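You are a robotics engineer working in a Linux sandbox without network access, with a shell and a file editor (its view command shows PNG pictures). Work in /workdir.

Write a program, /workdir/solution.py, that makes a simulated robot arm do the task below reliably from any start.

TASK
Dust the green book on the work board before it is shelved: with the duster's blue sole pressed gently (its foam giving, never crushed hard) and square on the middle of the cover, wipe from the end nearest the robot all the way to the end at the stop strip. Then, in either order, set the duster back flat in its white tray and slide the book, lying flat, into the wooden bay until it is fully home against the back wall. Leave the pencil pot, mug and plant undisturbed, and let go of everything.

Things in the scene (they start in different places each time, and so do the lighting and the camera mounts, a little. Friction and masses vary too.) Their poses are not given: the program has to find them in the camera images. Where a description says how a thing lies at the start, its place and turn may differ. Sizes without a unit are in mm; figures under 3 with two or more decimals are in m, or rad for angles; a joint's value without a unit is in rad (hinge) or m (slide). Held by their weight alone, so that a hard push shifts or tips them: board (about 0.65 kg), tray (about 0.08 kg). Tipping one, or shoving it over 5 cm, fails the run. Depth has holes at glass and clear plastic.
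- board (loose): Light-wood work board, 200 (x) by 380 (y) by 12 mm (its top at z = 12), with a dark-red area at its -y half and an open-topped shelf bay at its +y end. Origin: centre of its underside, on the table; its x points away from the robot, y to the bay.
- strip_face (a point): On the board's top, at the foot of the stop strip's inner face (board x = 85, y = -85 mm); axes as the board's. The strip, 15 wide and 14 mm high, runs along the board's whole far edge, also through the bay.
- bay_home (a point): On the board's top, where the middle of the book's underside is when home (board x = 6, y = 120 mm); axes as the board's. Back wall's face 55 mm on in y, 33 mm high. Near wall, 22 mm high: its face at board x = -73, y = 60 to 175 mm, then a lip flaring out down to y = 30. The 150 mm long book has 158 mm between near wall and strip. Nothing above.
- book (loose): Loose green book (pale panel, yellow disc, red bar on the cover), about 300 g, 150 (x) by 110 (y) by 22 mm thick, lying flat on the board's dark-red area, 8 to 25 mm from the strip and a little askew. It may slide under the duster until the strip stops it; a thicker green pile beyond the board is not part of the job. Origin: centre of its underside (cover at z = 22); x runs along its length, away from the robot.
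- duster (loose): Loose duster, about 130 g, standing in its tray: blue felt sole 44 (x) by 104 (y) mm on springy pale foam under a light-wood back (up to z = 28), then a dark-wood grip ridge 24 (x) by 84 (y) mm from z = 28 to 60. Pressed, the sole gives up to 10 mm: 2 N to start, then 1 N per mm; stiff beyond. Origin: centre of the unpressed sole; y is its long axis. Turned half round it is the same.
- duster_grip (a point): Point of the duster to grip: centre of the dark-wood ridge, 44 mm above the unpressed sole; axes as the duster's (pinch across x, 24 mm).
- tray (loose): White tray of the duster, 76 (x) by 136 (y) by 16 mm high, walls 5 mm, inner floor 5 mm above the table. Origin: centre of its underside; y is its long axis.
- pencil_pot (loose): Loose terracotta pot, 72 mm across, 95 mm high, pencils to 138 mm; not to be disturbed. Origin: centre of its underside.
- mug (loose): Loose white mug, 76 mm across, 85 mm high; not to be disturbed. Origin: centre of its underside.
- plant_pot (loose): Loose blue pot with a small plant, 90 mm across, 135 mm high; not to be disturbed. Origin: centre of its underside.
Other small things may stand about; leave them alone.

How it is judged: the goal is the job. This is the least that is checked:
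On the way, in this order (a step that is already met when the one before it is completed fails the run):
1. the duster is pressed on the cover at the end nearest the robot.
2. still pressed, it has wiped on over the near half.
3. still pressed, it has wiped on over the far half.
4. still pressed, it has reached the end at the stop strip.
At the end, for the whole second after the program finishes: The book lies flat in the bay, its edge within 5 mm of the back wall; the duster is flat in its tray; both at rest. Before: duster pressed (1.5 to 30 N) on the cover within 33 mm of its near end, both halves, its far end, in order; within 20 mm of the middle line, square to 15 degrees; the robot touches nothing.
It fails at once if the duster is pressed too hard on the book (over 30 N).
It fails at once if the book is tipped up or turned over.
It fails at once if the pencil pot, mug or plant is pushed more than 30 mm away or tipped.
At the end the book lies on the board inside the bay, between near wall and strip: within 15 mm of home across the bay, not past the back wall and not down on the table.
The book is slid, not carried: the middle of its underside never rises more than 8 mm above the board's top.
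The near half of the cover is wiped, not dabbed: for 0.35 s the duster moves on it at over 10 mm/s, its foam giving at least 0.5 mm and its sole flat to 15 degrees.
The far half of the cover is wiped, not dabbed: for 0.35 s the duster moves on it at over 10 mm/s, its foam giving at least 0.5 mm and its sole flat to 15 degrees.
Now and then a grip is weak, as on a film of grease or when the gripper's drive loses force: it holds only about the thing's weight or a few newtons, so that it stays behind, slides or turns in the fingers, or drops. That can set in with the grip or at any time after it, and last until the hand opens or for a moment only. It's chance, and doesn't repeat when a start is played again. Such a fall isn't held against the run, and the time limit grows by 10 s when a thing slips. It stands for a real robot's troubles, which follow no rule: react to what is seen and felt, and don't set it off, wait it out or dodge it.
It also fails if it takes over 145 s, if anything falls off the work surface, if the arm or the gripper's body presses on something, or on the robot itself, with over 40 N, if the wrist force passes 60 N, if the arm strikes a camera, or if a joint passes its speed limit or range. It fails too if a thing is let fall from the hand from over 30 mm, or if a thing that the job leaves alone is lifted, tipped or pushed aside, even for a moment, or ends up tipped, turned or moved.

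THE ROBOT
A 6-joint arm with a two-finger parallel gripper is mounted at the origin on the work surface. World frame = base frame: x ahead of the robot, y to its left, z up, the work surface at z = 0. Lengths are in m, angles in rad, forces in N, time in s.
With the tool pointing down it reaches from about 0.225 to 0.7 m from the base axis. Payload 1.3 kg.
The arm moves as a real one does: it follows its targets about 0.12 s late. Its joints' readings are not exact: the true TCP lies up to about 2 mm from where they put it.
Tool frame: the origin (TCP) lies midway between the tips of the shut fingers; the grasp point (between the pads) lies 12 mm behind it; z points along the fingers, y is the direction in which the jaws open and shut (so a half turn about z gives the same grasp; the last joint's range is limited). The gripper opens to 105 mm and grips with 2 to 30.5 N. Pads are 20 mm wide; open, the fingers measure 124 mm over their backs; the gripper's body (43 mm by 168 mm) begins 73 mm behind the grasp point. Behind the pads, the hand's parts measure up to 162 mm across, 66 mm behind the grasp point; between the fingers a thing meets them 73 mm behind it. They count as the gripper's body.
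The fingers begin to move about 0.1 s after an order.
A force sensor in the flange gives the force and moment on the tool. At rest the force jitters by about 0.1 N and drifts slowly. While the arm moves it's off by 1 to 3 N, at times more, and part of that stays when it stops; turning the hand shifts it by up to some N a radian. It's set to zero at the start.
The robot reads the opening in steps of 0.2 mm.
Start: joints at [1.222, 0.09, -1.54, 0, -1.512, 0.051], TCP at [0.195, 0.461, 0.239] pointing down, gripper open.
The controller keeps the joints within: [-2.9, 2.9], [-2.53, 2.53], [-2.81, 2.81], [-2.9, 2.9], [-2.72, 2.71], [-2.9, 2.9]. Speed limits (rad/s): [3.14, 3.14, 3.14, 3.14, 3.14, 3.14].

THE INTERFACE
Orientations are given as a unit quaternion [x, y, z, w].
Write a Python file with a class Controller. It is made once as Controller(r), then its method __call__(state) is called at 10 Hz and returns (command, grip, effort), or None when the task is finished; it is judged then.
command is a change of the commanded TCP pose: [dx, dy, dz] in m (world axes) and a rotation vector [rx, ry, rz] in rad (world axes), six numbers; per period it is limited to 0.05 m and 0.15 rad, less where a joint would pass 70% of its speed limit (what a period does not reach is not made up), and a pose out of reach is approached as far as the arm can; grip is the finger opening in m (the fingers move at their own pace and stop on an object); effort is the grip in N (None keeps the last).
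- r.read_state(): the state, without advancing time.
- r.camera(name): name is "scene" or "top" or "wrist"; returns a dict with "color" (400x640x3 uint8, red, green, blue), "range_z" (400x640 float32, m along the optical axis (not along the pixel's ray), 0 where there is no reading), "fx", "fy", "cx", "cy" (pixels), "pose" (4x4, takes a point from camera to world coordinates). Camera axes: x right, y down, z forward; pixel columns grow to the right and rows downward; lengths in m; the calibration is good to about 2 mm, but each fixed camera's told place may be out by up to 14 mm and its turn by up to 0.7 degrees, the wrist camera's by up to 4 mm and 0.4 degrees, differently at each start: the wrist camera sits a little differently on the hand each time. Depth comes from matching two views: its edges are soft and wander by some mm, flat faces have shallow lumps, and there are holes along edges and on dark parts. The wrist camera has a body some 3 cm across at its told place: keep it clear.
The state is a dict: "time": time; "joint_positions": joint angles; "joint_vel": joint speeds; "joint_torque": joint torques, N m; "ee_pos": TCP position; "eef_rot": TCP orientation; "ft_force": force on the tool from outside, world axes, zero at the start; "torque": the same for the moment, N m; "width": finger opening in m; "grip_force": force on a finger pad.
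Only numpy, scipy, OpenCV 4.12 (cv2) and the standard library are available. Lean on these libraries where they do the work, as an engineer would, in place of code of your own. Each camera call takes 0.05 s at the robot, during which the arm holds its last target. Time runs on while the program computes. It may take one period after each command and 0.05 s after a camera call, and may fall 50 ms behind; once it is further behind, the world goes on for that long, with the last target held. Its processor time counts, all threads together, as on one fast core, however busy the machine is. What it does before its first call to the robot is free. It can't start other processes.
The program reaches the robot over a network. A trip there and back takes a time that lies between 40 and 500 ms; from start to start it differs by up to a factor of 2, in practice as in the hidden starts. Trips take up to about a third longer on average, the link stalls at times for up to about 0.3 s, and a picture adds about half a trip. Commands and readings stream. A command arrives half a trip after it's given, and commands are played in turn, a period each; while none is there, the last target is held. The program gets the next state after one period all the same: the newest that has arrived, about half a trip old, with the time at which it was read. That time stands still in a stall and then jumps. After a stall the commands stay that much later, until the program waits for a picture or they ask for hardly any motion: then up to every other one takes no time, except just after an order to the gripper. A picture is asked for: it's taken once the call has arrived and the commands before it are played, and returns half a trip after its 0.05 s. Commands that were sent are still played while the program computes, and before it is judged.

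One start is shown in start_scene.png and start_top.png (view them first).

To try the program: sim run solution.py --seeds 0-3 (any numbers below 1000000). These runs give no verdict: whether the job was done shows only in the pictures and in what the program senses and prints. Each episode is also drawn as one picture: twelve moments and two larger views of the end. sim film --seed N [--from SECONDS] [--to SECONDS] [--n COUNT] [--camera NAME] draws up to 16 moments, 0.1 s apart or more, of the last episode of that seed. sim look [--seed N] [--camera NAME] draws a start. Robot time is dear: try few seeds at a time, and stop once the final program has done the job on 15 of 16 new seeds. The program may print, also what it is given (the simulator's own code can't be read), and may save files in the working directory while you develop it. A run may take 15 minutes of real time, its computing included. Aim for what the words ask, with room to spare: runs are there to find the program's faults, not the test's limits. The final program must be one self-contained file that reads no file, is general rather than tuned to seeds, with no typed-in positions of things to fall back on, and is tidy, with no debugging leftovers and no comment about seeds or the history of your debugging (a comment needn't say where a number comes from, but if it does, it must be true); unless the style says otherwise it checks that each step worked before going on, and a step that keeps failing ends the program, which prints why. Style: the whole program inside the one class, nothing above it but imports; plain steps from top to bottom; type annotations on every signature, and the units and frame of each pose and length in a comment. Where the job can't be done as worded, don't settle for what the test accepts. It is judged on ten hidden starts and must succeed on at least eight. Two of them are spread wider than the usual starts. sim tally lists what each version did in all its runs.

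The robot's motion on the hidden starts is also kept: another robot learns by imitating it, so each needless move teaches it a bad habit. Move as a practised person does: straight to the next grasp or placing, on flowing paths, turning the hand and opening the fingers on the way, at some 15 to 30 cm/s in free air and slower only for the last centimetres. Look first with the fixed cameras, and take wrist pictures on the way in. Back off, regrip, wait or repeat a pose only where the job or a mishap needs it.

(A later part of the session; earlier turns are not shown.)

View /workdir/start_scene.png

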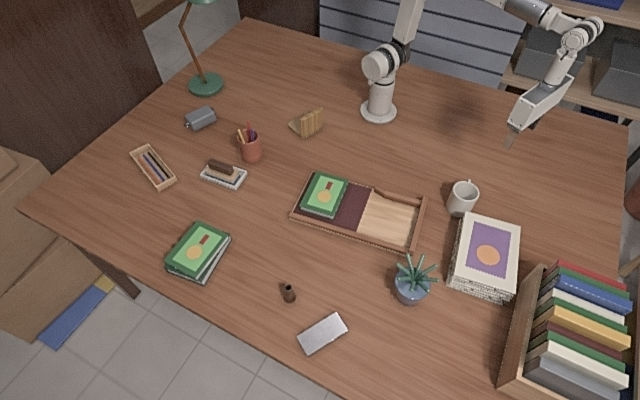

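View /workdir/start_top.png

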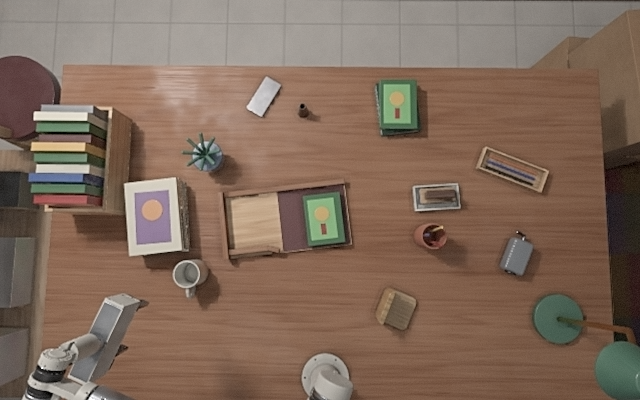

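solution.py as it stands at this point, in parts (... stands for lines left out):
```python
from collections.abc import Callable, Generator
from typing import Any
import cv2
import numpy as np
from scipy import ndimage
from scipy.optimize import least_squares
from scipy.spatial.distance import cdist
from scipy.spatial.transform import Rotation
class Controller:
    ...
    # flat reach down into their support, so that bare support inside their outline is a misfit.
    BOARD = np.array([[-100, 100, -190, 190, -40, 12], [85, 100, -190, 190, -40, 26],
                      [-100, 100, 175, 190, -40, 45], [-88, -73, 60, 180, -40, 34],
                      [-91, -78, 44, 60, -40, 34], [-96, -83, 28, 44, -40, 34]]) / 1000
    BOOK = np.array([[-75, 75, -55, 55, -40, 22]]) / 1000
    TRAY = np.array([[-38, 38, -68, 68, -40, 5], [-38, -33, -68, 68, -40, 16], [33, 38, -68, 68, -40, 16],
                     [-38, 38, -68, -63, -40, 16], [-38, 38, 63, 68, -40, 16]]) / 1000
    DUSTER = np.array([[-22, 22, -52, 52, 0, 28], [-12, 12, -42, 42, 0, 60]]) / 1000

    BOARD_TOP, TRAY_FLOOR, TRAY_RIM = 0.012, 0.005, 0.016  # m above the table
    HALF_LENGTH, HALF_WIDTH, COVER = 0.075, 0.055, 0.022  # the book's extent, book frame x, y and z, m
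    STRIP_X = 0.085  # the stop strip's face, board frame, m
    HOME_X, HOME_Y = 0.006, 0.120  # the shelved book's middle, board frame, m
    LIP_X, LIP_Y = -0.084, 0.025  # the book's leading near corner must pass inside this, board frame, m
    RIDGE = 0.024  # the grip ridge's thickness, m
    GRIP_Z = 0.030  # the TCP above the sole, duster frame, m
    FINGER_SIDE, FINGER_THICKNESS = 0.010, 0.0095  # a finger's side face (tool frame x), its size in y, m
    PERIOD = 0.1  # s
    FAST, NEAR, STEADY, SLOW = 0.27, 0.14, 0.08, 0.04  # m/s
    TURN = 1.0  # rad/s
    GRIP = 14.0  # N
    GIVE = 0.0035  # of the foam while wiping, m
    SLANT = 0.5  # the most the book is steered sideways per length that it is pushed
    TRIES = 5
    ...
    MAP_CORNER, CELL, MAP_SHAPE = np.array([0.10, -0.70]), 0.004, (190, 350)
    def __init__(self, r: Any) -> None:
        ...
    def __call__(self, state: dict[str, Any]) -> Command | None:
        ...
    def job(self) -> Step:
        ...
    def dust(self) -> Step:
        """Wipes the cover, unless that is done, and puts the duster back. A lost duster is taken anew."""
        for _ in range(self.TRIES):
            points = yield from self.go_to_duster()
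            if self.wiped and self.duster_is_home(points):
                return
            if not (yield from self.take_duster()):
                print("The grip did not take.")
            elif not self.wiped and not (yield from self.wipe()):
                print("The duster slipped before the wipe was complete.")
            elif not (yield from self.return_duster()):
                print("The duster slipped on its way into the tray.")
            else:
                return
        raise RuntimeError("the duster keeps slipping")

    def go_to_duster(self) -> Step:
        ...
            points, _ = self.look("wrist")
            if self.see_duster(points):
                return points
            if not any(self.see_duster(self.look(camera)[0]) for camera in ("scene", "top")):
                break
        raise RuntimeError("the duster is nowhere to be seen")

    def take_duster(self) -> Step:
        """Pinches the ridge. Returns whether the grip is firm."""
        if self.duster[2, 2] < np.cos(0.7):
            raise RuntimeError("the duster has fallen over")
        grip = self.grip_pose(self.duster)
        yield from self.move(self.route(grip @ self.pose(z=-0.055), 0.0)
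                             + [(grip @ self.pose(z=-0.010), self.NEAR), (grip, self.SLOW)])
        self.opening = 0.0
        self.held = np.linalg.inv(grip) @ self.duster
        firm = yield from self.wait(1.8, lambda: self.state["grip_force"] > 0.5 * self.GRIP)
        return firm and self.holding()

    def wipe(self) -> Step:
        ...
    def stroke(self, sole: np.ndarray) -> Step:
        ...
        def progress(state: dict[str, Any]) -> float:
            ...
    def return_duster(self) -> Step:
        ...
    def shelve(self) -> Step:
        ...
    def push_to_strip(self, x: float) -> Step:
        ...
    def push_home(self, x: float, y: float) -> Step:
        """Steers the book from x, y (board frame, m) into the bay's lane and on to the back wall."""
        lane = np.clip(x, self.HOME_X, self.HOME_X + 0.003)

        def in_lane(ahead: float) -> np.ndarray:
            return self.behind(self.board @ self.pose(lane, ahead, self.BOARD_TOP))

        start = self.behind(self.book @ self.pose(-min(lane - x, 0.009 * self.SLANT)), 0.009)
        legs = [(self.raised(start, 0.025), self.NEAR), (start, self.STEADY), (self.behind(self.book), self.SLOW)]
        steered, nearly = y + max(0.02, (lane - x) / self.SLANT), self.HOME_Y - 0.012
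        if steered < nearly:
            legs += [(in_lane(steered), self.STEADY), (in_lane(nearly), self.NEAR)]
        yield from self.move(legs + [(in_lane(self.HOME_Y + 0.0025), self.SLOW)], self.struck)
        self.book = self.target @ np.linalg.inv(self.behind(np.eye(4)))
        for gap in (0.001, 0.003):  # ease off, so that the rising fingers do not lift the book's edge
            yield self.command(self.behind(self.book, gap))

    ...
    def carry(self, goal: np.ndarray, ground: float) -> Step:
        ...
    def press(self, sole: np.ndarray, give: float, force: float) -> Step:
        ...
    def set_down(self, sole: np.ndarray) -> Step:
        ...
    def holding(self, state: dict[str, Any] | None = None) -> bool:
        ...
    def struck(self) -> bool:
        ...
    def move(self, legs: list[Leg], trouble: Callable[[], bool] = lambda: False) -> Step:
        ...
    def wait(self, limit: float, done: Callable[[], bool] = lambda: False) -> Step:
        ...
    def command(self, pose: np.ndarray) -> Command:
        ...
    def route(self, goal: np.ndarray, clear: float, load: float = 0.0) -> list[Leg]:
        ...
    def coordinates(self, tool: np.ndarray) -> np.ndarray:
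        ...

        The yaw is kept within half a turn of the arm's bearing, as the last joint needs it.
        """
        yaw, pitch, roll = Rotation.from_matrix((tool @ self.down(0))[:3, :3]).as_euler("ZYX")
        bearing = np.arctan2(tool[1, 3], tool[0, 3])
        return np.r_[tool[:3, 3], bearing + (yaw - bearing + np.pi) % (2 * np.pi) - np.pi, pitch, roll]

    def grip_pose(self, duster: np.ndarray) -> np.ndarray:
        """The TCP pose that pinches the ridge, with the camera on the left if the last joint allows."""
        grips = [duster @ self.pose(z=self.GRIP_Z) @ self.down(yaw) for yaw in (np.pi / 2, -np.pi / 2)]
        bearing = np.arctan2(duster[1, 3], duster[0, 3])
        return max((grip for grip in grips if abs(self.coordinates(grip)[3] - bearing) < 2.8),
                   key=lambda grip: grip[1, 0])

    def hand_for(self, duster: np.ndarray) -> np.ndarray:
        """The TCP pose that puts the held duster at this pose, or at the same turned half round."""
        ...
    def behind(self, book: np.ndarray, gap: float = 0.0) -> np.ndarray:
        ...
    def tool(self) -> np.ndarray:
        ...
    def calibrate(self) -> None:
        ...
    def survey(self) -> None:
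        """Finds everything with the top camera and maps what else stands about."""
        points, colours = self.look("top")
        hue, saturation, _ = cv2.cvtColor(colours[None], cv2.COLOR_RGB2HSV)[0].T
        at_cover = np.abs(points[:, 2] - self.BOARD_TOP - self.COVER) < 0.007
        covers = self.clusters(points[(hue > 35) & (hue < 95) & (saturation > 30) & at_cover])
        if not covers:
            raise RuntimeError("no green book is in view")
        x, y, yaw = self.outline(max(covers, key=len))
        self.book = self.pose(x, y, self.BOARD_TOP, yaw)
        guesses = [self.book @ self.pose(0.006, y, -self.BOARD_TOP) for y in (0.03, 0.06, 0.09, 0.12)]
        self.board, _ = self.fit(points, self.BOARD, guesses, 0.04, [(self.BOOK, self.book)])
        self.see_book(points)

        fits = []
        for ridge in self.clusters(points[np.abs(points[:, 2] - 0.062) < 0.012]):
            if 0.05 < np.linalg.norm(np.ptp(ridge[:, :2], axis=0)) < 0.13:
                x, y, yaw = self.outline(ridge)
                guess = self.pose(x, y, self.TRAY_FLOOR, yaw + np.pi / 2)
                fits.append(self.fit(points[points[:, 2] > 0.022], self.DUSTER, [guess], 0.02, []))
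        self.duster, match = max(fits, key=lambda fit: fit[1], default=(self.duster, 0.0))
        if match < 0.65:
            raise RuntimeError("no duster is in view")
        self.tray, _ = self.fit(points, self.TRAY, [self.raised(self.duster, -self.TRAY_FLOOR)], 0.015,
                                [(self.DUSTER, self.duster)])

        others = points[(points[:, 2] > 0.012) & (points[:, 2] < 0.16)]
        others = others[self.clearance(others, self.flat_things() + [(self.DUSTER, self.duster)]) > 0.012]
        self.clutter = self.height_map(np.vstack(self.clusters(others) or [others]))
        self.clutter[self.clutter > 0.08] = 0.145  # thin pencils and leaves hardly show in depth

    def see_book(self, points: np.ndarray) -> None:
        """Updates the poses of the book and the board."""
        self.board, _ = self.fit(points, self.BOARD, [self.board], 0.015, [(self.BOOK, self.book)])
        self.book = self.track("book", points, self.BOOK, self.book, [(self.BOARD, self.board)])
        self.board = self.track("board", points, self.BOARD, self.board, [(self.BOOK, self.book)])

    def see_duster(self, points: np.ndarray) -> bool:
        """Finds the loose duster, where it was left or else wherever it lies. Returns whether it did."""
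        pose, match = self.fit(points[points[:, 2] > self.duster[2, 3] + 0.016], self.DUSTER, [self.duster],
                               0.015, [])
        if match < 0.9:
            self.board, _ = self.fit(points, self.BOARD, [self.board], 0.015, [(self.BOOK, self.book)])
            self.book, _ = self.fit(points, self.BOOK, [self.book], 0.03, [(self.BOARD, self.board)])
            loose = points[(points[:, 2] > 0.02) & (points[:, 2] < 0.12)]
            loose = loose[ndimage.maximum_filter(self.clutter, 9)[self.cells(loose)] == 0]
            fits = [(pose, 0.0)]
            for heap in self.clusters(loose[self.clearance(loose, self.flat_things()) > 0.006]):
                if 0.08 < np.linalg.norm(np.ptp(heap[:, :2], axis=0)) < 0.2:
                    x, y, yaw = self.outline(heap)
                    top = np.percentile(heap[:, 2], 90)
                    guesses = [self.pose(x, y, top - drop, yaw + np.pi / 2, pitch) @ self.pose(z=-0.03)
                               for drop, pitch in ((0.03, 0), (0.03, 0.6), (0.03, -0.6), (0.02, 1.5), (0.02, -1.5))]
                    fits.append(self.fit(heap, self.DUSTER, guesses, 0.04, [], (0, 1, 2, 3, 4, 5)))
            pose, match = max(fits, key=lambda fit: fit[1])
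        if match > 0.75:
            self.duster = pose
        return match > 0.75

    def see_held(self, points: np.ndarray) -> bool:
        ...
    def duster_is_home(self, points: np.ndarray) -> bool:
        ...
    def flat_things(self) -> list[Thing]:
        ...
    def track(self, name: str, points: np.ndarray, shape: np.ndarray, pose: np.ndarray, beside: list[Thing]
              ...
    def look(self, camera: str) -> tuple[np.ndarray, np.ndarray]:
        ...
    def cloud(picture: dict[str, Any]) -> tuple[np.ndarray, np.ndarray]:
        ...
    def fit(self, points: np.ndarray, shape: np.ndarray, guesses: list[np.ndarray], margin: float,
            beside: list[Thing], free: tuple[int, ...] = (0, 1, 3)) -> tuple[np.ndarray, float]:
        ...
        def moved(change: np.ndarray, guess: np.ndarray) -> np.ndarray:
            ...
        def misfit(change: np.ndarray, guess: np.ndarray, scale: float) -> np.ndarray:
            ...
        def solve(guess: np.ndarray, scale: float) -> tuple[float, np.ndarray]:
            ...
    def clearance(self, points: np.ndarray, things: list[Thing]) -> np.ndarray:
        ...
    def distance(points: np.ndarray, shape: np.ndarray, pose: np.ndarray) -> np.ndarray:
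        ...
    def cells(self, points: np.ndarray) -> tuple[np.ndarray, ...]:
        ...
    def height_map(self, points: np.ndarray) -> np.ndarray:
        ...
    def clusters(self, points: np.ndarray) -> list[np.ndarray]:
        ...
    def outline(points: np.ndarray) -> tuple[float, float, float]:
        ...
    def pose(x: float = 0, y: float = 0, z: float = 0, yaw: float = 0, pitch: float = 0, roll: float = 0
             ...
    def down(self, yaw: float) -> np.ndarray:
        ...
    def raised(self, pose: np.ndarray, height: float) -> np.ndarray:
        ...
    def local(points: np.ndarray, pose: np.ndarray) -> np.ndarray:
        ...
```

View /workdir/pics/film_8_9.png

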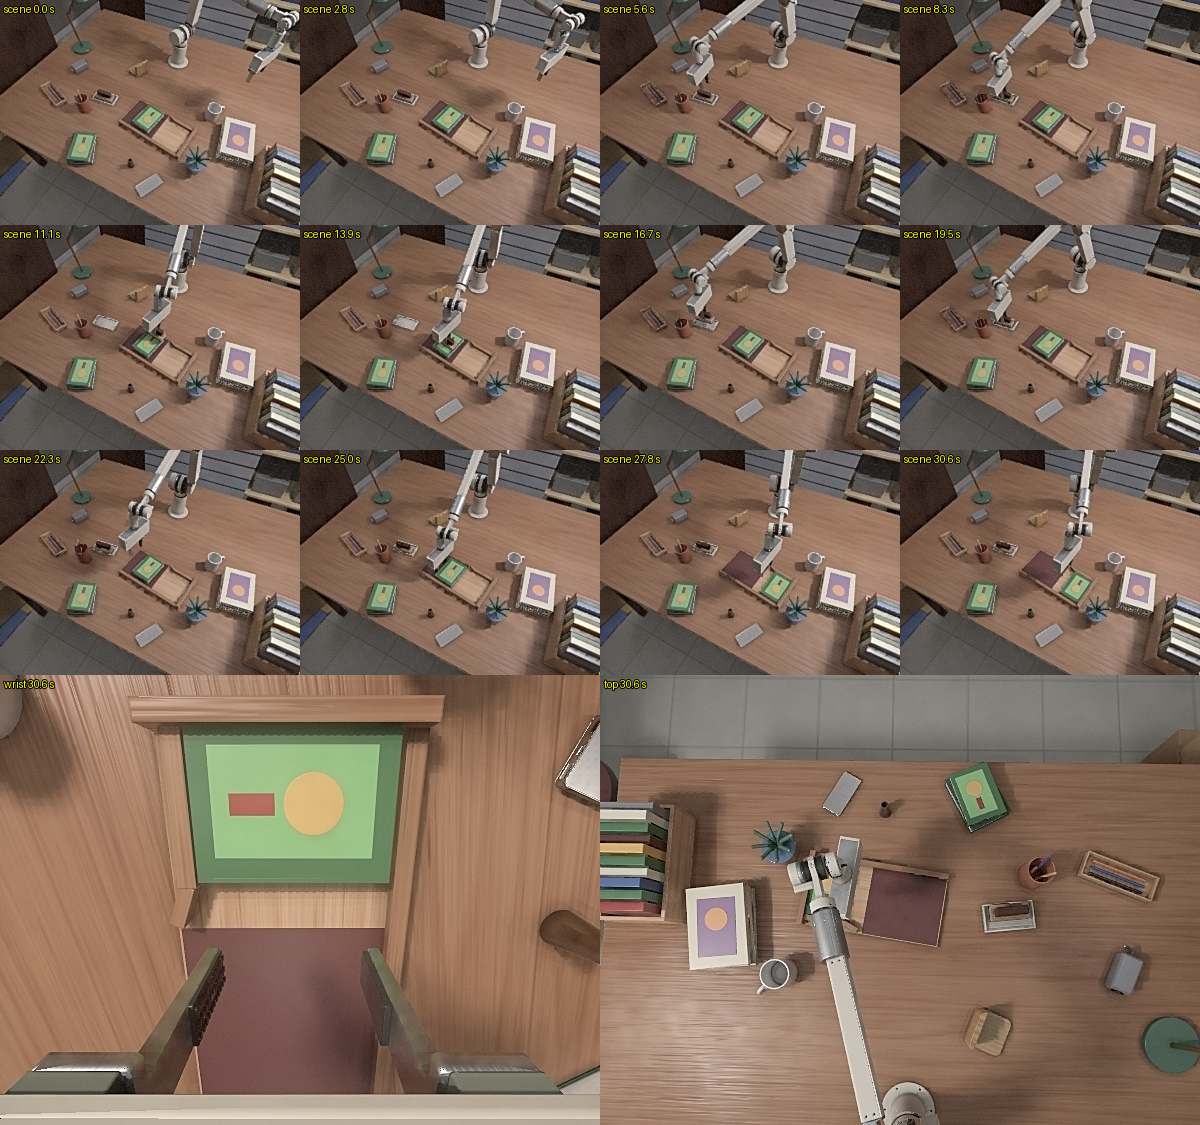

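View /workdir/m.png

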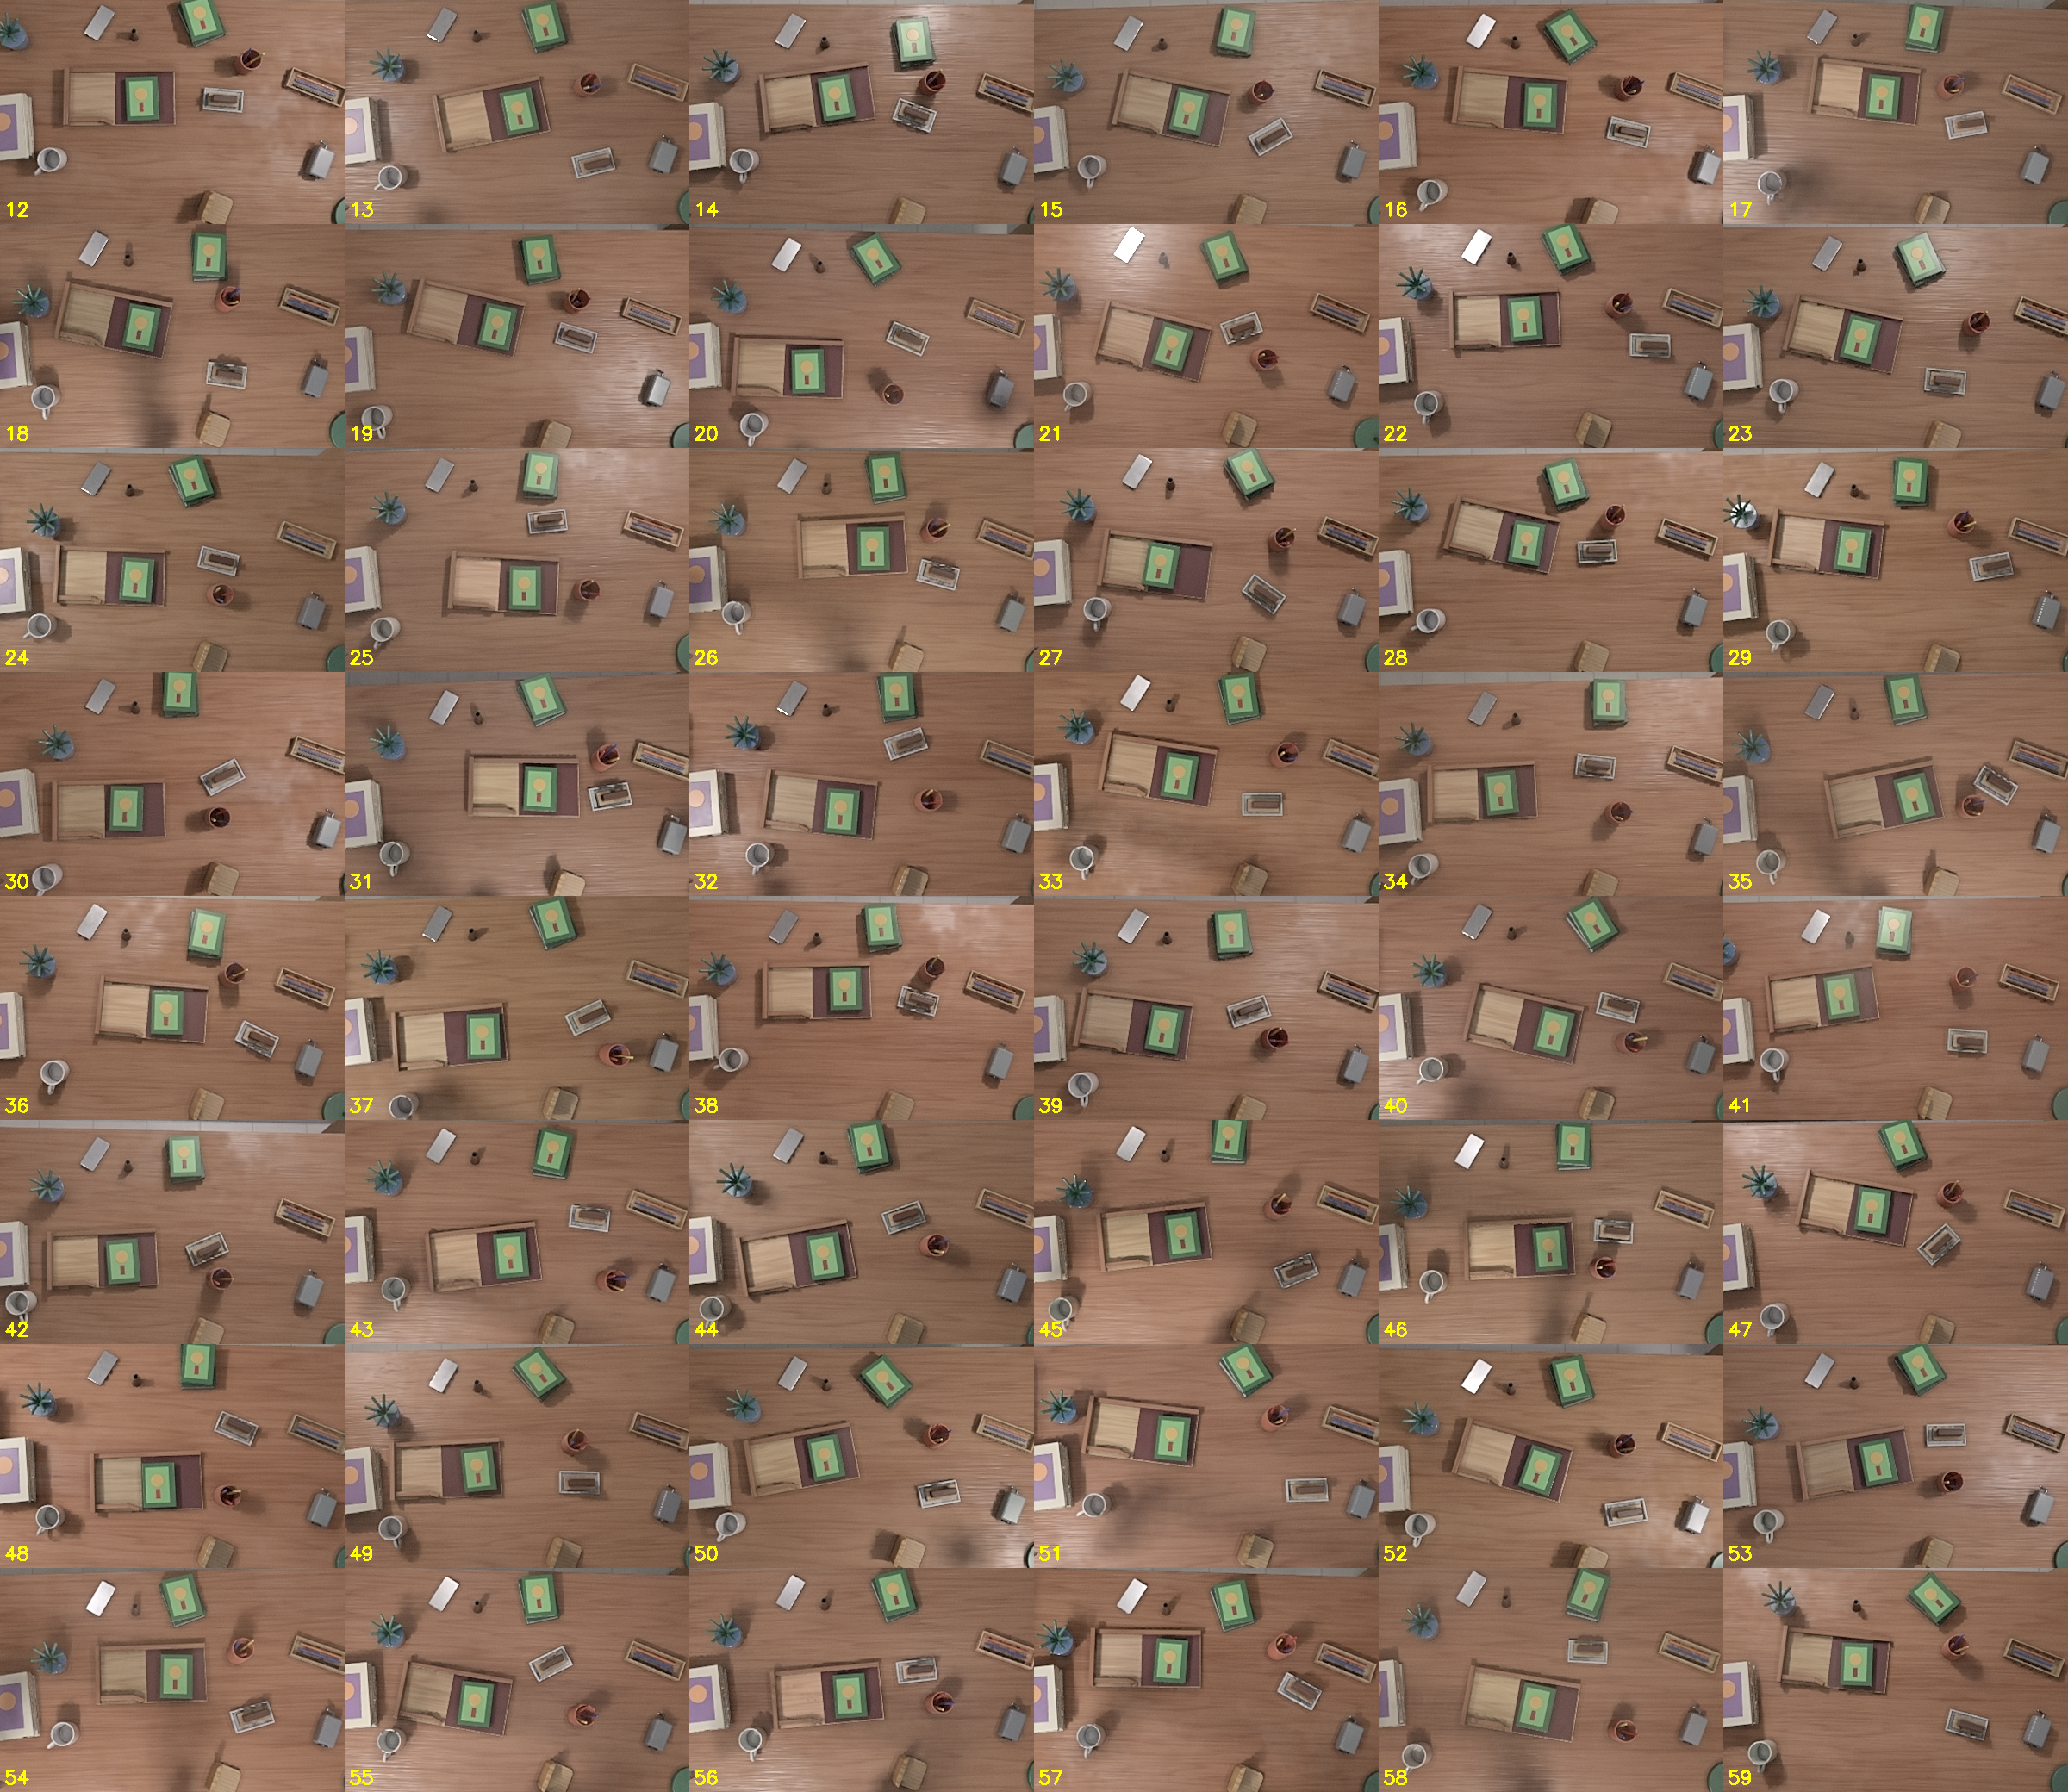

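```bash
cd /workdir; python3 - <<'E'
s=open('solution.py').read()
s=s.replace('''        self.board, _ = self.fit(points, self.BOARD, [self.board], 0.015, [(self.BOOK, self.book)])
        self.book = self.track("book", points, self.BOOK, self.book, [(self.BOARD, self.board)])
''','''        on_board = np.linalg.inv(self.board) @ self.book
        self.board, _ = self.fit(points, self.BOARD, [self.board], 0.015, [(self.BOOK, self.book)])
        self.book = self.track("book", points, self.BOOK, self.board @ on_board, [(self.BOARD, self.board)])
''').replace("HOME_Y + 0.0025","HOME_Y + 0.0015")
open('solution.py','w').write(s)
import cv2,numpy as np
for l in open('list.txt'):
    k,f=l.split()
    if k in('14','23','41','25'):
        h=cv2.cvtColor(cv2.imread(f)[75:150,330:450],cv2.COLOR_BGR2HSV); m=(h[...,0]>35)&(h[...,0]<95); print(k,m.sum(),np.percentile(h[...,1][m],[1,10,50]))
E
cat solution.py wrap.txt > dev.py; sim run dev.py --seeds 14,38,35 | grep -v "^ *[DBkT][01]\.\|pic"; sim tally
cat > cl.py <<'E'
import pickle,glob,sys,numpy as np,cv2
exec(open('solution.py').read())
ims=[]
for fn in sorted(glob.glob('data/run*'))[-int(sys.argv[1]):]:
    L=pickle.load(open(fn,'rb'))
    D=L['pics'][3][4]['duster']
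    for k in (2,1):
        c=L['pics'][k][1]; P,col=Controller.cloud(c)
        Q=Controller.local(P,D)*1e3+[0,0,5]; m=(Q[:,2]>75)&(Q[:,2]<150)&(np.hypot(Q[:,0],Q[:,1])<220)&(np.hypot(Q[:,0],Q[:,1])>(65 if k==2 else 0))
        Q=Q[m]; im=np.zeros((500,600,3),np.uint8)
        cc=cv2.applyColorMap(np.uint8(np.clip((Q[:,2]-75)/70,0,1)*255)[:,None],cv2.COLORMAP_TURBO)[:,0]
        for i in np.argsort(Q[:,2]): cv2.circle(im,(int(300+1.5*Q[i,0]),int(250-1.5*Q[i,1])),1,cc[i].tolist(),-1)
        cv2.rectangle(im,(300-126,250-32),(300+126,250+32),(255,255,255)); ims.append(im)
    ims.append(cv2.resize(L['pics'][2][1]['color'][...,::-1],(800,500)))
cv2.imwrite('m.png',np.vstack([np.hstack(ims[i:i+3]) for i in range(0,len(ims),3)]))
E
python3 cl.py 3
```

View /workdir/m.png

```text
14 1717 [19. 24. 35.]
23 1646 [13. 20. 40.]
25 1531 [26. 32. 50.]
41 1363 [19. 27. 36.]
seed 14: ran (29.5 s, 1.28 s of it while the program computed)
  peaks (forces smoothed over 0.04 s; joint_speed as a share of its limit): {'wrist_N': 6.09, 'joint_speed': 0.22}
  printed:
       mount err [-0.7  0.6]
           
       board moved [0.7 1.2 0. ] [-0.2  0.   0. ]  book in board [-12.2 -64.3  12. ] [1.6 0.  0. ] None
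       duster [ 542.7 -233.6    5. ] [159.1   0.    0. ] True tray [ 541.2 -222.3    0. ] [159.7   0.    0. ] board [602.9 113.7   0. ] [8.5 0.  0. ]
       held change [-0.  -0.1 -0.6] [-0.   0.   0.2]
       board moved [  0.2 -14.    0. ] [-0.6  0.   0. ]  book in board [-11.2 -66.1  12. ] [1.7 0.  0. ] None
       stroke True Fz [0, 0, 1, -1, 0, 2, 3, 4, 4, 4, 4, 5, 5, 5, 7, 6, 7, 6, 6, 6, 7, 7, 7, 7, 6, 7, 6, 7, 6, 7, 5] Fx -2.6
       ARCH [ 0.562 -0.181  0.085] [ 0.541 -0.222  0.085]
       held change [-0.   0.1 -0. ] [-0.   0.   0.1]
       board moved [-0.3  0.4  0. ] [0.1 0.  0. ]  book in board [-11.  -66.9  12. ] [1.7 0.  0. ] None
       board moved [0.6 0.5 0. ] [-0.1  0.   0. ]  book in board [  3.8 121.   12. ] [ 0.1  0.  -0. ] None
    Done: the book is dusted and shelved.
    ['D0.95'] /workdir/data/run_1799218283018.pkl
seed 38: ran (29.76 s, 0.99 s of it while the program computed)
  peaks (forces smoothed over 0.04 s; joint_speed as a share of its limit): {'wrist_N': 6.95, 'joint_speed': 0.24}
  printed:
       mount err [-0.9  0.2]
           
       board moved [ 0.4 -0.9  0. ] [0.1 0.  0. ]  book in board [   1.8 -101.6   12. ] [0.1 0.  0. ] None
       duster [ 576.  -291.3    5. ] [165.4   0.    0. ] True tray [ 576.3 -284.7    0. ] [164.9   0.    0. ] board [609.6  75.8   0. ] [1.7 0.  0. ]
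       ARCH [ 0.576 -0.291  0.091] [ 0.575 -0.278  0.091]
       held change [-0.  -0.2 -0.5] [-0.   0.   0.2]
       board moved [-0.4 -3.7  0. ] [0.3 0.  0. ]  book in board [   0.2 -100.7   12. ] [0.1 0.  0. ] None
       stroke True Fz [1, 0, 0, 1, 0, 0, 0, 4, 4, 4, 5, 5, 5, 5, 5, 7, 7, 8, 7, 7, 7, 7, 7, 6, 7, 7, 7, 7, 6, 7, 7] Fx -2.7
       ARCH [ 0.594 -0.239  0.086] [ 0.576 -0.285  0.085]
       held change [-0.  0. -0.] [ 0.  0. -0.]
       board moved [-0.   0.8  0. ] [-0.1  0.   0. ]  book in board [   0.3 -101.5   12. ] [-0.1  0.   0. ] None
       board moved [0.1 0.7 0. ] [-0.1  0.   0. ]  book in board [ 11.3 118.7  12. ] [-0.1  0.   0. ] None
    Done: the book is dusted and shelved.
    ['D0.96'] /workdir/data/run_1799218283636.pkl
seed 35: ran (28.92 s, 1.12 s of it while the program computed)
  peaks (forces smoothed over 0.04 s; joint_speed as a share of its limit): {'wrist_N': 6.9, 'joint_speed': 0.3}
  printed:
       mount err [-1.8  0.4]
           
       board moved [ 0.3 -0.5  0. ] [-0.2  0.   0. ]  book in board [-13.7 -98.8  12. ] [3.6 0.  0. ] None
       ARCH [ 0.442 -0.168  0.157] [ 0.539 -0.414  0.157]
       duster [ 538.4 -408.6    5. ] [148.2   0.    0. ] True tray [ 537.9 -413.5    0. ] [148.2   0.    0. ] board [493.2 -29.8   0. ] [10.5  0.   0. ]
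       ARCH [ 0.534 -0.395  0.187] [ 0.46  -0.191  0.187]
       held change [-0.  -0.4 -0.2] [-0.   0.   0.1]
       board moved [1.7 8.  0. ] [-0.2  0.   0. ]  book in board [-15.2 -99.7  12. ] [3.6 0.  0. ] None
       stroke True Fz [0, 0, 0, 4, 4, 5, 5, 5, 6, 7, 7, 8, 8, 8, 7, 7, 7, 7, 7, 7, 8, 8, 7, 6, 7, 6, 6, 4] Fx -3.0
       ARCH [ 0.556 -0.255  0.187] [ 0.538 -0.414  0.187]
       held change [-0.   0.1 -0.1] [0.  0.  0.1]
       ARCH [ 0.534 -0.392  0.157] [ 0.516 -0.211  0.157]
       board moved [-0.5  0.2  0. ] [0. 0. 0.]  book in board [-14.5 -99.5  12. ] [3.5 0.  0. ] None
       board moved [1.7 1.1 0. ] [0. 0. 0.]  book in board [  4.4 119.9  12. ] [-0.7  0.   0. ] None
    Done: the book is dusted and shelved.
    ['D0.97'] /workdir/data/run_1799218285150.pkl
3 run
version 1, cap.py: 2 runs, on seeds 0-1; peak wrist force 0 N, highest fall 0 mm, largest shift of a thing to be left alone 0 mm
version 2, dev.py: 2 runs, on seeds 0-1; peak wrist force 8 N, highest fall 0 mm, largest shift of a thing to be left alone 0 mm
version 3, dev.py: 4 runs, on seeds 2,4,8-9; peak wrist force 7 N, highest fall 0 mm, largest shift of a thing to be left alone 0 mm
version 4, dev.py: 3 runs, on seeds 14,35,38; peak wrist force 7 N, highest fall 0 mm, largest shift of a thing to be left alone 0 mm
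The program as it stands hasn't run.
```

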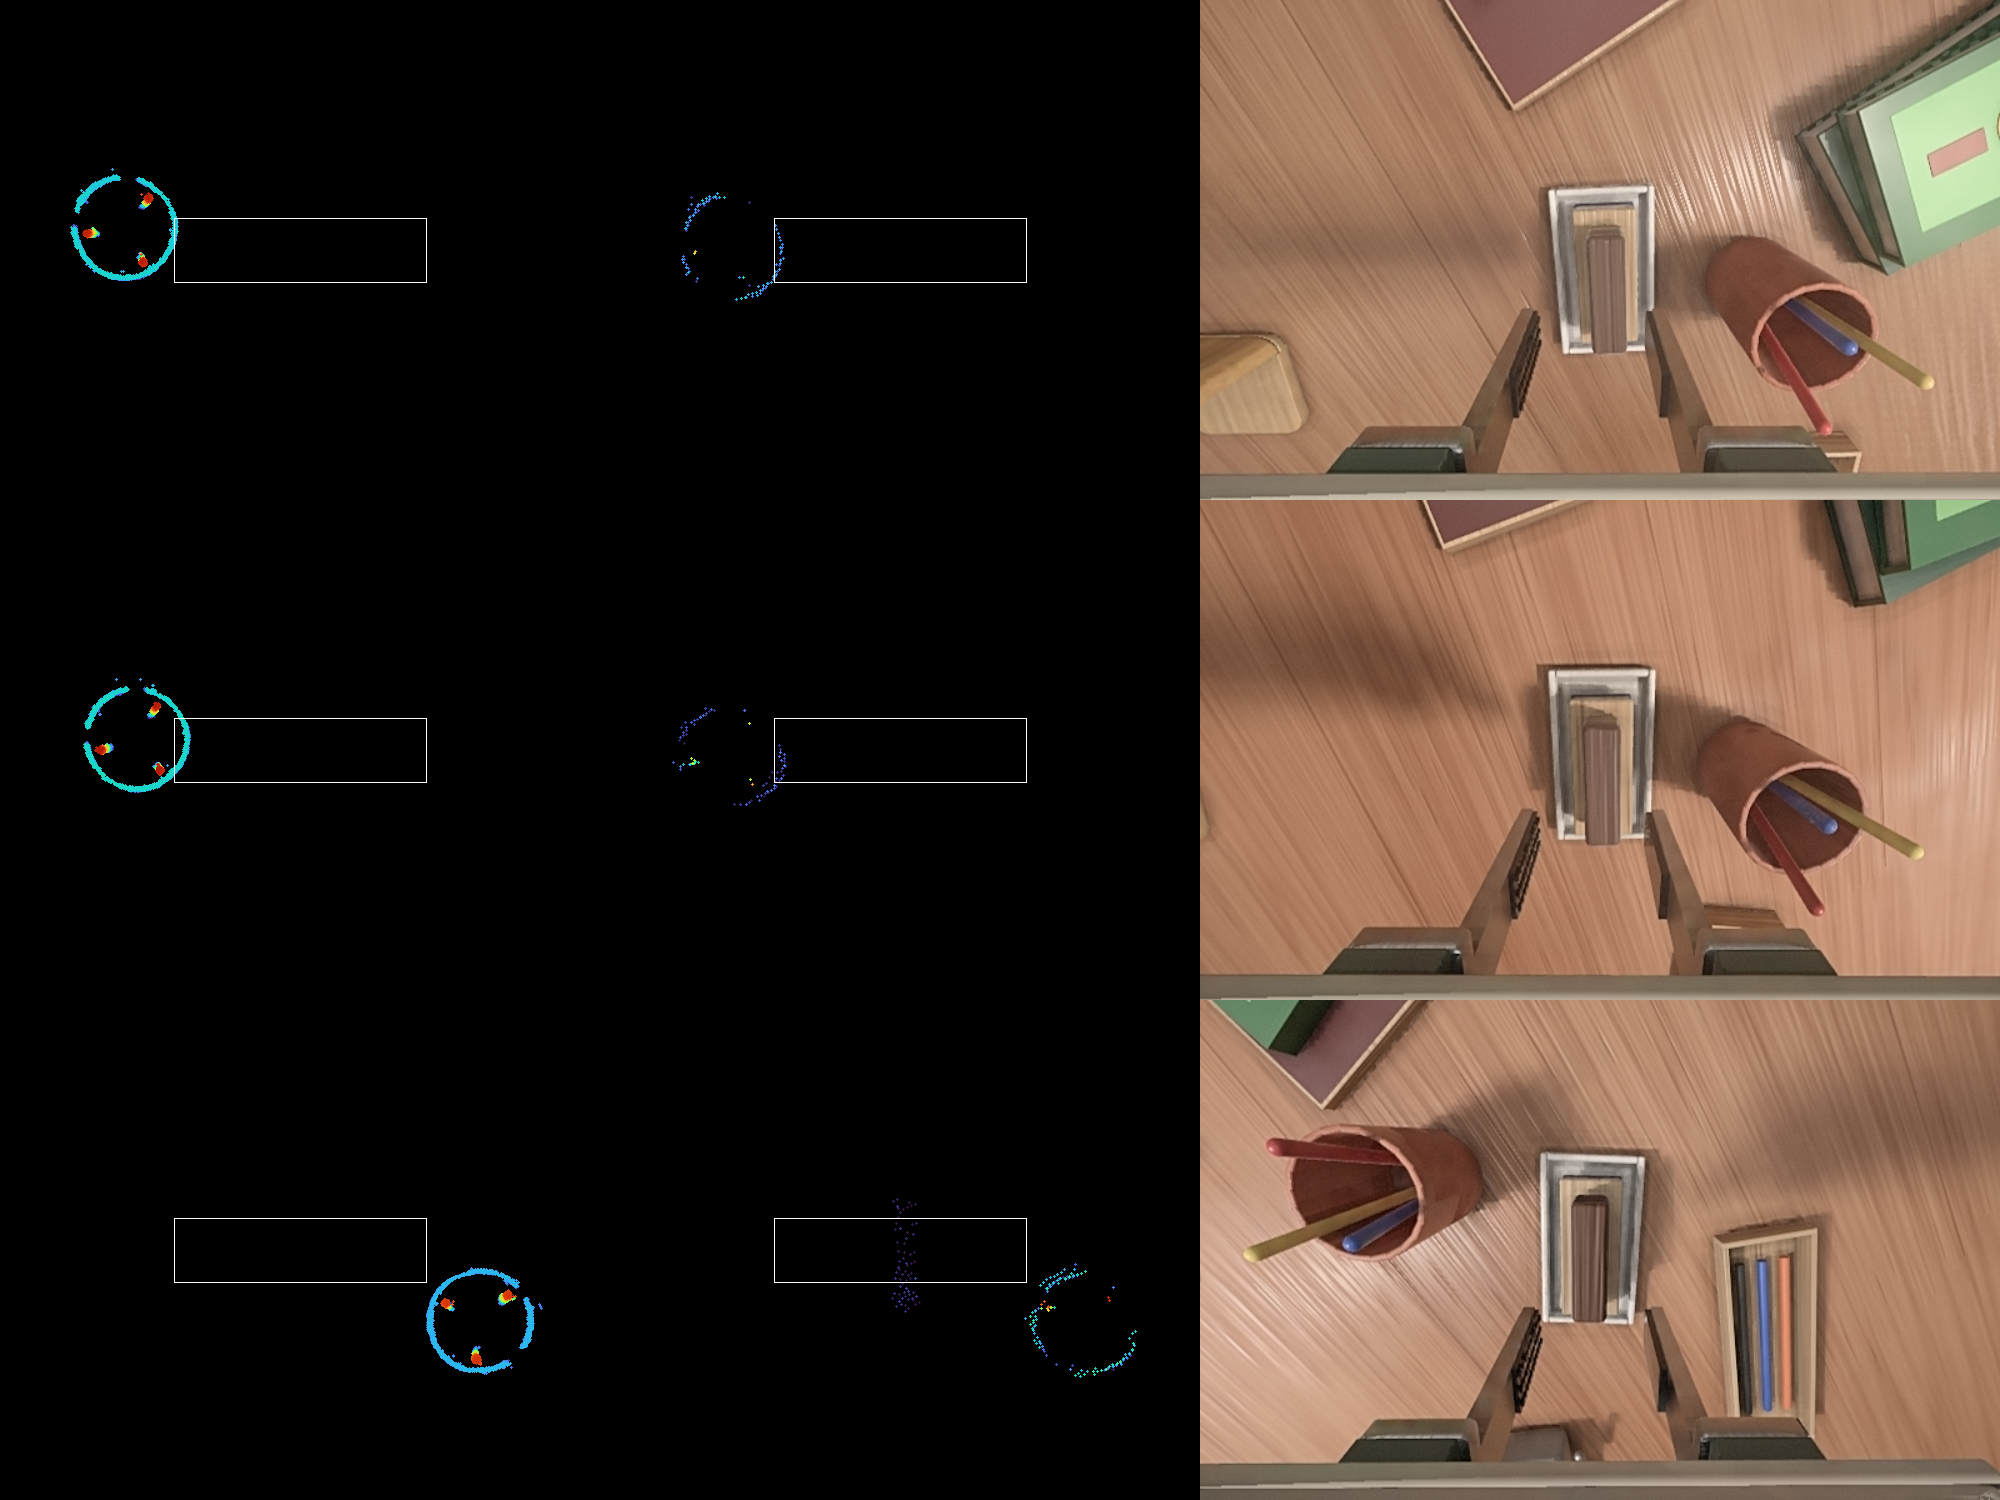

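```bash
cd /workdir; python3 - <<'E'
s=open('solution.py').read()
s=s.replace("(saturation > 30)","(saturation > 12)")
s=s.replace("self.take_duster()):","self.take_duster(points)):")
s=s.replace('''    def take_duster(self) -> Step:
        """Pinches the ridge. Returns whether the grip is firm."""
''','''    def take_duster(self, points: np.ndarray) -> Step:
        """Pinches the ridge, the hand clear of the points seen. Returns whether the grip is firm."""
''')
s=s.replace('''        grip = self.grip_pose(self.duster)
        yield from self.move(self.route(grip @ self.pose(z=-0.055), 0.0)
                             + [(grip @ self.pose(z=-0.010), self.NEAR), (grip, self.SLOW)])
''','''        grips = [self.grip_pose(self.duster, lean) for lean in (0, 0.15, -0.15, 0.3, 0.45)]
        tall = points[points[:, 2] > 0.09]
        grip = max(grips, key=lambda grip: self.distance(tall, self.HAND, grip).min(initial=0.008))
        above, close = (self.pose(*(height * self.duster[:3, 2])) @ grip for height in (0.055, 0.010))
        yield from self.move(self.route(above, 0.0) + [(close, self.NEAR), (grip, self.SLOW)])
''')
s=s.replace('''[-12, 12, -42, 42, 0, 60]]) / 1000
''','''[-12, 12, -42, 42, 0, 60]]) / 1000
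    HAND = np.array([[-22, 22, -84, 84, -150, -78]]) / 1000  # the gripper's body, tool frame
''')
s=s.replace('''    def grip_pose(self, duster: np.ndarray) -> np.ndarray:
        """The TCP pose that pinches the ridge, with the camera on the left if the last joint allows."""
        grips = [duster @ self.pose(z=self.GRIP_Z) @ self.down(yaw) for yaw in (np.pi / 2, -np.pi / 2)]
''','''    def grip_pose(self, duster: np.ndarray, lean: float = 0.0) -> np.ndarray:
        """The TCP pose that pinches the ridge, with the camera on the left if the last joint allows.

        lean tilts the hand along the ridge, towards the camera's side, rad.
        """
        pinch = duster @ self.pose(z=self.GRIP_Z + self.FINGER_SIDE * abs(np.sin(lean)))
        grips = [pinch @ self.down(yaw) @ self.pose(pitch=-lean) for yaw in (np.pi / 2, -np.pi / 2)]
''')
open('solution.py','w').write(s)
E
cat > inj.txt <<'E'
_Log = Controller
class Controller(_Log):
    nc=0; k=None
    def carry(s,*a):
        s.nc+=1
        if s.nc==CARRY: s.k=0
        return super().carry(*a)
    def take_duster(s,*a):
        if HIGH and s.nc==0: s.duster=s.raised(s.duster,HIGH)@s.pose(roll=TURNED)
        o=yield from super().take_duster(*a); print('   held',s.show(s.held)); return o
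    def __call__(s,st):
        o=super().__call__(st)
        if s.k is not None and o is not None:
            s.k+=1
            if T0<=s.k<T1: o=(o[0],0.0255,o[2])
        return o
E
cat > go.sh <<'E'
# name seeds CARRY T0 T1 HIGH TURNED
(cat solution.py wrap.txt; echo "CARRY,T0,T1,HIGH,TURNED=$3,$4,$5,${6:-0},${7:-0}"; cat inj.txt) > dev_$1.py
sim run dev_$1.py --seeds $2
E
sh go.sh a 38 1 1 6; sh go.sh b 3 1 9 13; sh go.sh c 5 2 6 10
```

```text
seed 38: ran (35.93 s, 1.4 s of it while the program computed)
  peaks (forces smoothed over 0.04 s; joint_speed as a share of its limit): {'wrist_N': 6.72, 'joint_speed': 0.24}
  printed:
    t=0.57 pic wrist
       mount err [-0.9  0.2]
           
    t=1.47 pic top
       board moved [0.3 1.2 0. ] [-0.3  0.   0. ]  book in board [   2.3 -102.5   12. ] [0.4 0.  0. ] None
           B0.87 B0.90 k0.91 B0.89 D0.31 D0.92 D0.24 D0.38 T0.96
    t=6.09 pic wrist
       duster [ 576.  -291.5    5. ] [165.3   0.    0. ] True tray [ 576.4 -284.3    0. ] [164.6   0.    0. ] board [609.6  76.9   0. ] [1.4 0.  0. ]
       held [-4.7  0.  31.1] [ -90.     0.  -171.4]
    The duster slipped before the wipe was complete.
           D1.00
    t=11.63 pic wrist
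       duster [ 575.4 -290.     5. ] [165.7  -0.2   0. ] True tray [ 576.4 -284.3    0. ] [164.6   0.    0. ] board [609.5  71.5   0. ] [1.9 0.  0. ]
       held [-0.  0. 30.] [-90.   0. 180.]
           D0.62 B1.00 k0.00 D1.00
    t=16.52 pic wrist
       held change [-0.  -0.4 -0.6] [-0.   0.   0.1]
       board moved [-0.3 -0.6  0. ] [0.2 0.  0. ]  book in board [  2.  -99.1  12. ] [-0.3  0.   0. ] None
       stroke True Fz [0, -1, 0, 0, -1, 0, 0, 4, 4, 4, 4, 4, 5, 5, 5, 6, 7, 6, 6, 7, 6, 6, 7, 6, 6, 6, 6, 7, 6, 6] Fx -2.9
       ARCH [ 0.592 -0.245  0.085] [ 0.576 -0.285  0.085]
           D1.00 B1.00 k1.00 B1.00
    t=22.89 pic wrist
       held change [ 0.   0.2 -0. ] [-0.  0.  0.]
           D1.00 T1.00
    t=27.68 pic wrist
       board moved [0.1 0.9 0. ] [0. 0. 0.]  book in board [  2.6 -98.9  12. ] [-0.2  0.   0. ] None
           B1.00 k1.00 B1.00
    t=33.24 pic wrist
       board moved [0.1 0.5 0. ] [-0.2  0.   0. ]  book in board [  6.1 121.1  12. ] [-0.4 -0.   0. ] None
           B1.00 k1.00 B1.00
    t=34.24 pic top
    Done: the book is dusted and shelved.
    ['D0.94'] /workdir/data/run_1799218424543.pkl
seed 38 drawn, picture: /workdir/pics/film_12_38.png
1 run
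seed 3: ran (13.12 s, 0.69 s of it while the program computed)
  peaks (forces smoothed over 0.04 s; joint_speed as a share of its limit): {'wrist_N': 1.87, 'joint_speed': 0.27}
  printed:
    t=0.47 pic wrist
       mount err [ 1.4 -0.2]
           
    t=1.23 pic top
       board moved [0.6 0.  0. ] [-0.2  0.   0. ]  book in board [-13.  -86.7  12. ] [-2.3  0.   0. ] None
           B0.86 B0.89 k0.90 B0.88 D0.46 D0.44 D0.93 D0.27 T0.95
    t=5.40 pic wrist
       duster [ 548.5 -211.4    5. ] [9.7 0.  0. ] True tray [ 549.  -213.5    0. ] [11.8  0.   0. ] board [442.8 104.    0. ] [0.4 0.  0. ]
       held [ 0.  0. 30.] [ 90.   0. 180.]
           D1.00
    t=9.90 pic wrist
    The duster slipped before the wipe was complete.
           
    t=11.29 pic wrist
       duster [ 438.4 -151.9   29.1] [  -4.8   73.7 -179.3] True tray [ 549.  -213.5    0. ] [11.8  0.   0. ] board [438.6 104.    0. ] [0.8 0.  0. ]
    Stopped: the duster has fallen over.
    ['D0.00', 'B1.00', 'k1.00', 'D1.00'] /workdir/data/run_1799218459266.pkl
seed 3 drawn, picture: /workdir/pics/film_13_3.png
1 run
seed 5: ran (37.75 s, 1.44 s of it while the program computed)
  peaks (forces smoothed over 0.04 s; joint_speed as a share of its limit): {'wrist_N': 5.42, 'joint_speed': 0.24}
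  printed:
    t=0.46 pic wrist
       mount err [3.7 0.5]
           
    t=1.17 pic top
       board moved [ 0.5 -0.5  0. ] [0.3 0.  0. ]  book in board [-14.3 -88.2  12. ] [-4.1  0.   0. ] None
           B0.80 B0.90 k0.89 B0.90 D0.42 D0.45 D0.95 D0.16 T0.94
    t=5.03 pic wrist
       duster [ 527.7 -223.8    5. ] [170.2   0.    0. ] True tray [ 526.7 -224.7    0. ] [169.4   0.    0. ] board [460.8 169.6   0. ] [-7.6  0.   0. ]
       held [ 0.  0. 30.] [-90.   0. 180.]
           D1.00
    t=9.27 pic wrist
       held change [ 0.   0.7 -4.9] [0.  0.  1.4]
       board moved [-0.8 -2.2  0. ] [0.5 0.  0. ]  book in board [-14.8 -88.   12. ] [-3.6  0.   0. ] None
       stroke True Fz [0, 0, 2, 2, 2, 3, 2, 2, 2, 2, 2, 2, 2, 2, 2, 2, 2, 2, 2, 2, 2, 2, 2, 2, 2, 2, 2, 2, 2, 2, 2, 2, 2, 2, 2, 2, 2, 2, 2, 2, 2, 2, 2, 2, 2, 2, 2, 2, 2, 2, 3, 3, 4, 4, 4, 4, 5, 5, 6, 4, 5, 5, 4, 4, 5, 5, 4, 4, 5, 4, 4, 4, 3, 3, 2, 0] Fx -2.1
           D1.00 B1.00 k1.00 B1.00
    t=19.99 pic wrist
    The duster slipped on its way into the tray.
           
    t=21.37 pic wrist
       duster [ 5.071e+02 -9.900e+01  1.000e-01] [ 1.784e+02  1.000e-01 -1.000e-01] True tray [ 526.7 -224.7    0. ] [169.4   0.    0. ] board [459.8 167.6   0. ] [-7.1  0.   0. ]
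       held [-0. -0. 30.] [-90.   0. 180.]
           D0.00 B0.00 k0.00 D1.00 D1.00
    t=25.54 pic wrist
       held change [ 0.   1.8 -0.7] [0.  0.  0.2]
           D1.00 T1.00
    t=30.11 pic wrist
       board moved [-0.   1.8  0. ] [0.1 0.  0. ]  book in board [-14.7 -90.9  12. ] [-3.6  0.   0. ] None
           B1.00 k1.00 B1.00
    t=35.62 pic wrist
       board moved [0.1 0.9 0. ] [-0.1  0.   0. ]  book in board [  7.8 120.6  12. ] [-0.5 -0.   0. ] None
           B1.00 k1.00 B1.00
    t=36.22 pic top
    Done: the book is dusted and shelved.
    ['D0.95'] /workdir/data/run_1799218517069.pkl
seed 5 drawn, picture: /workdir/pics/film_14_5.png
1 run
```

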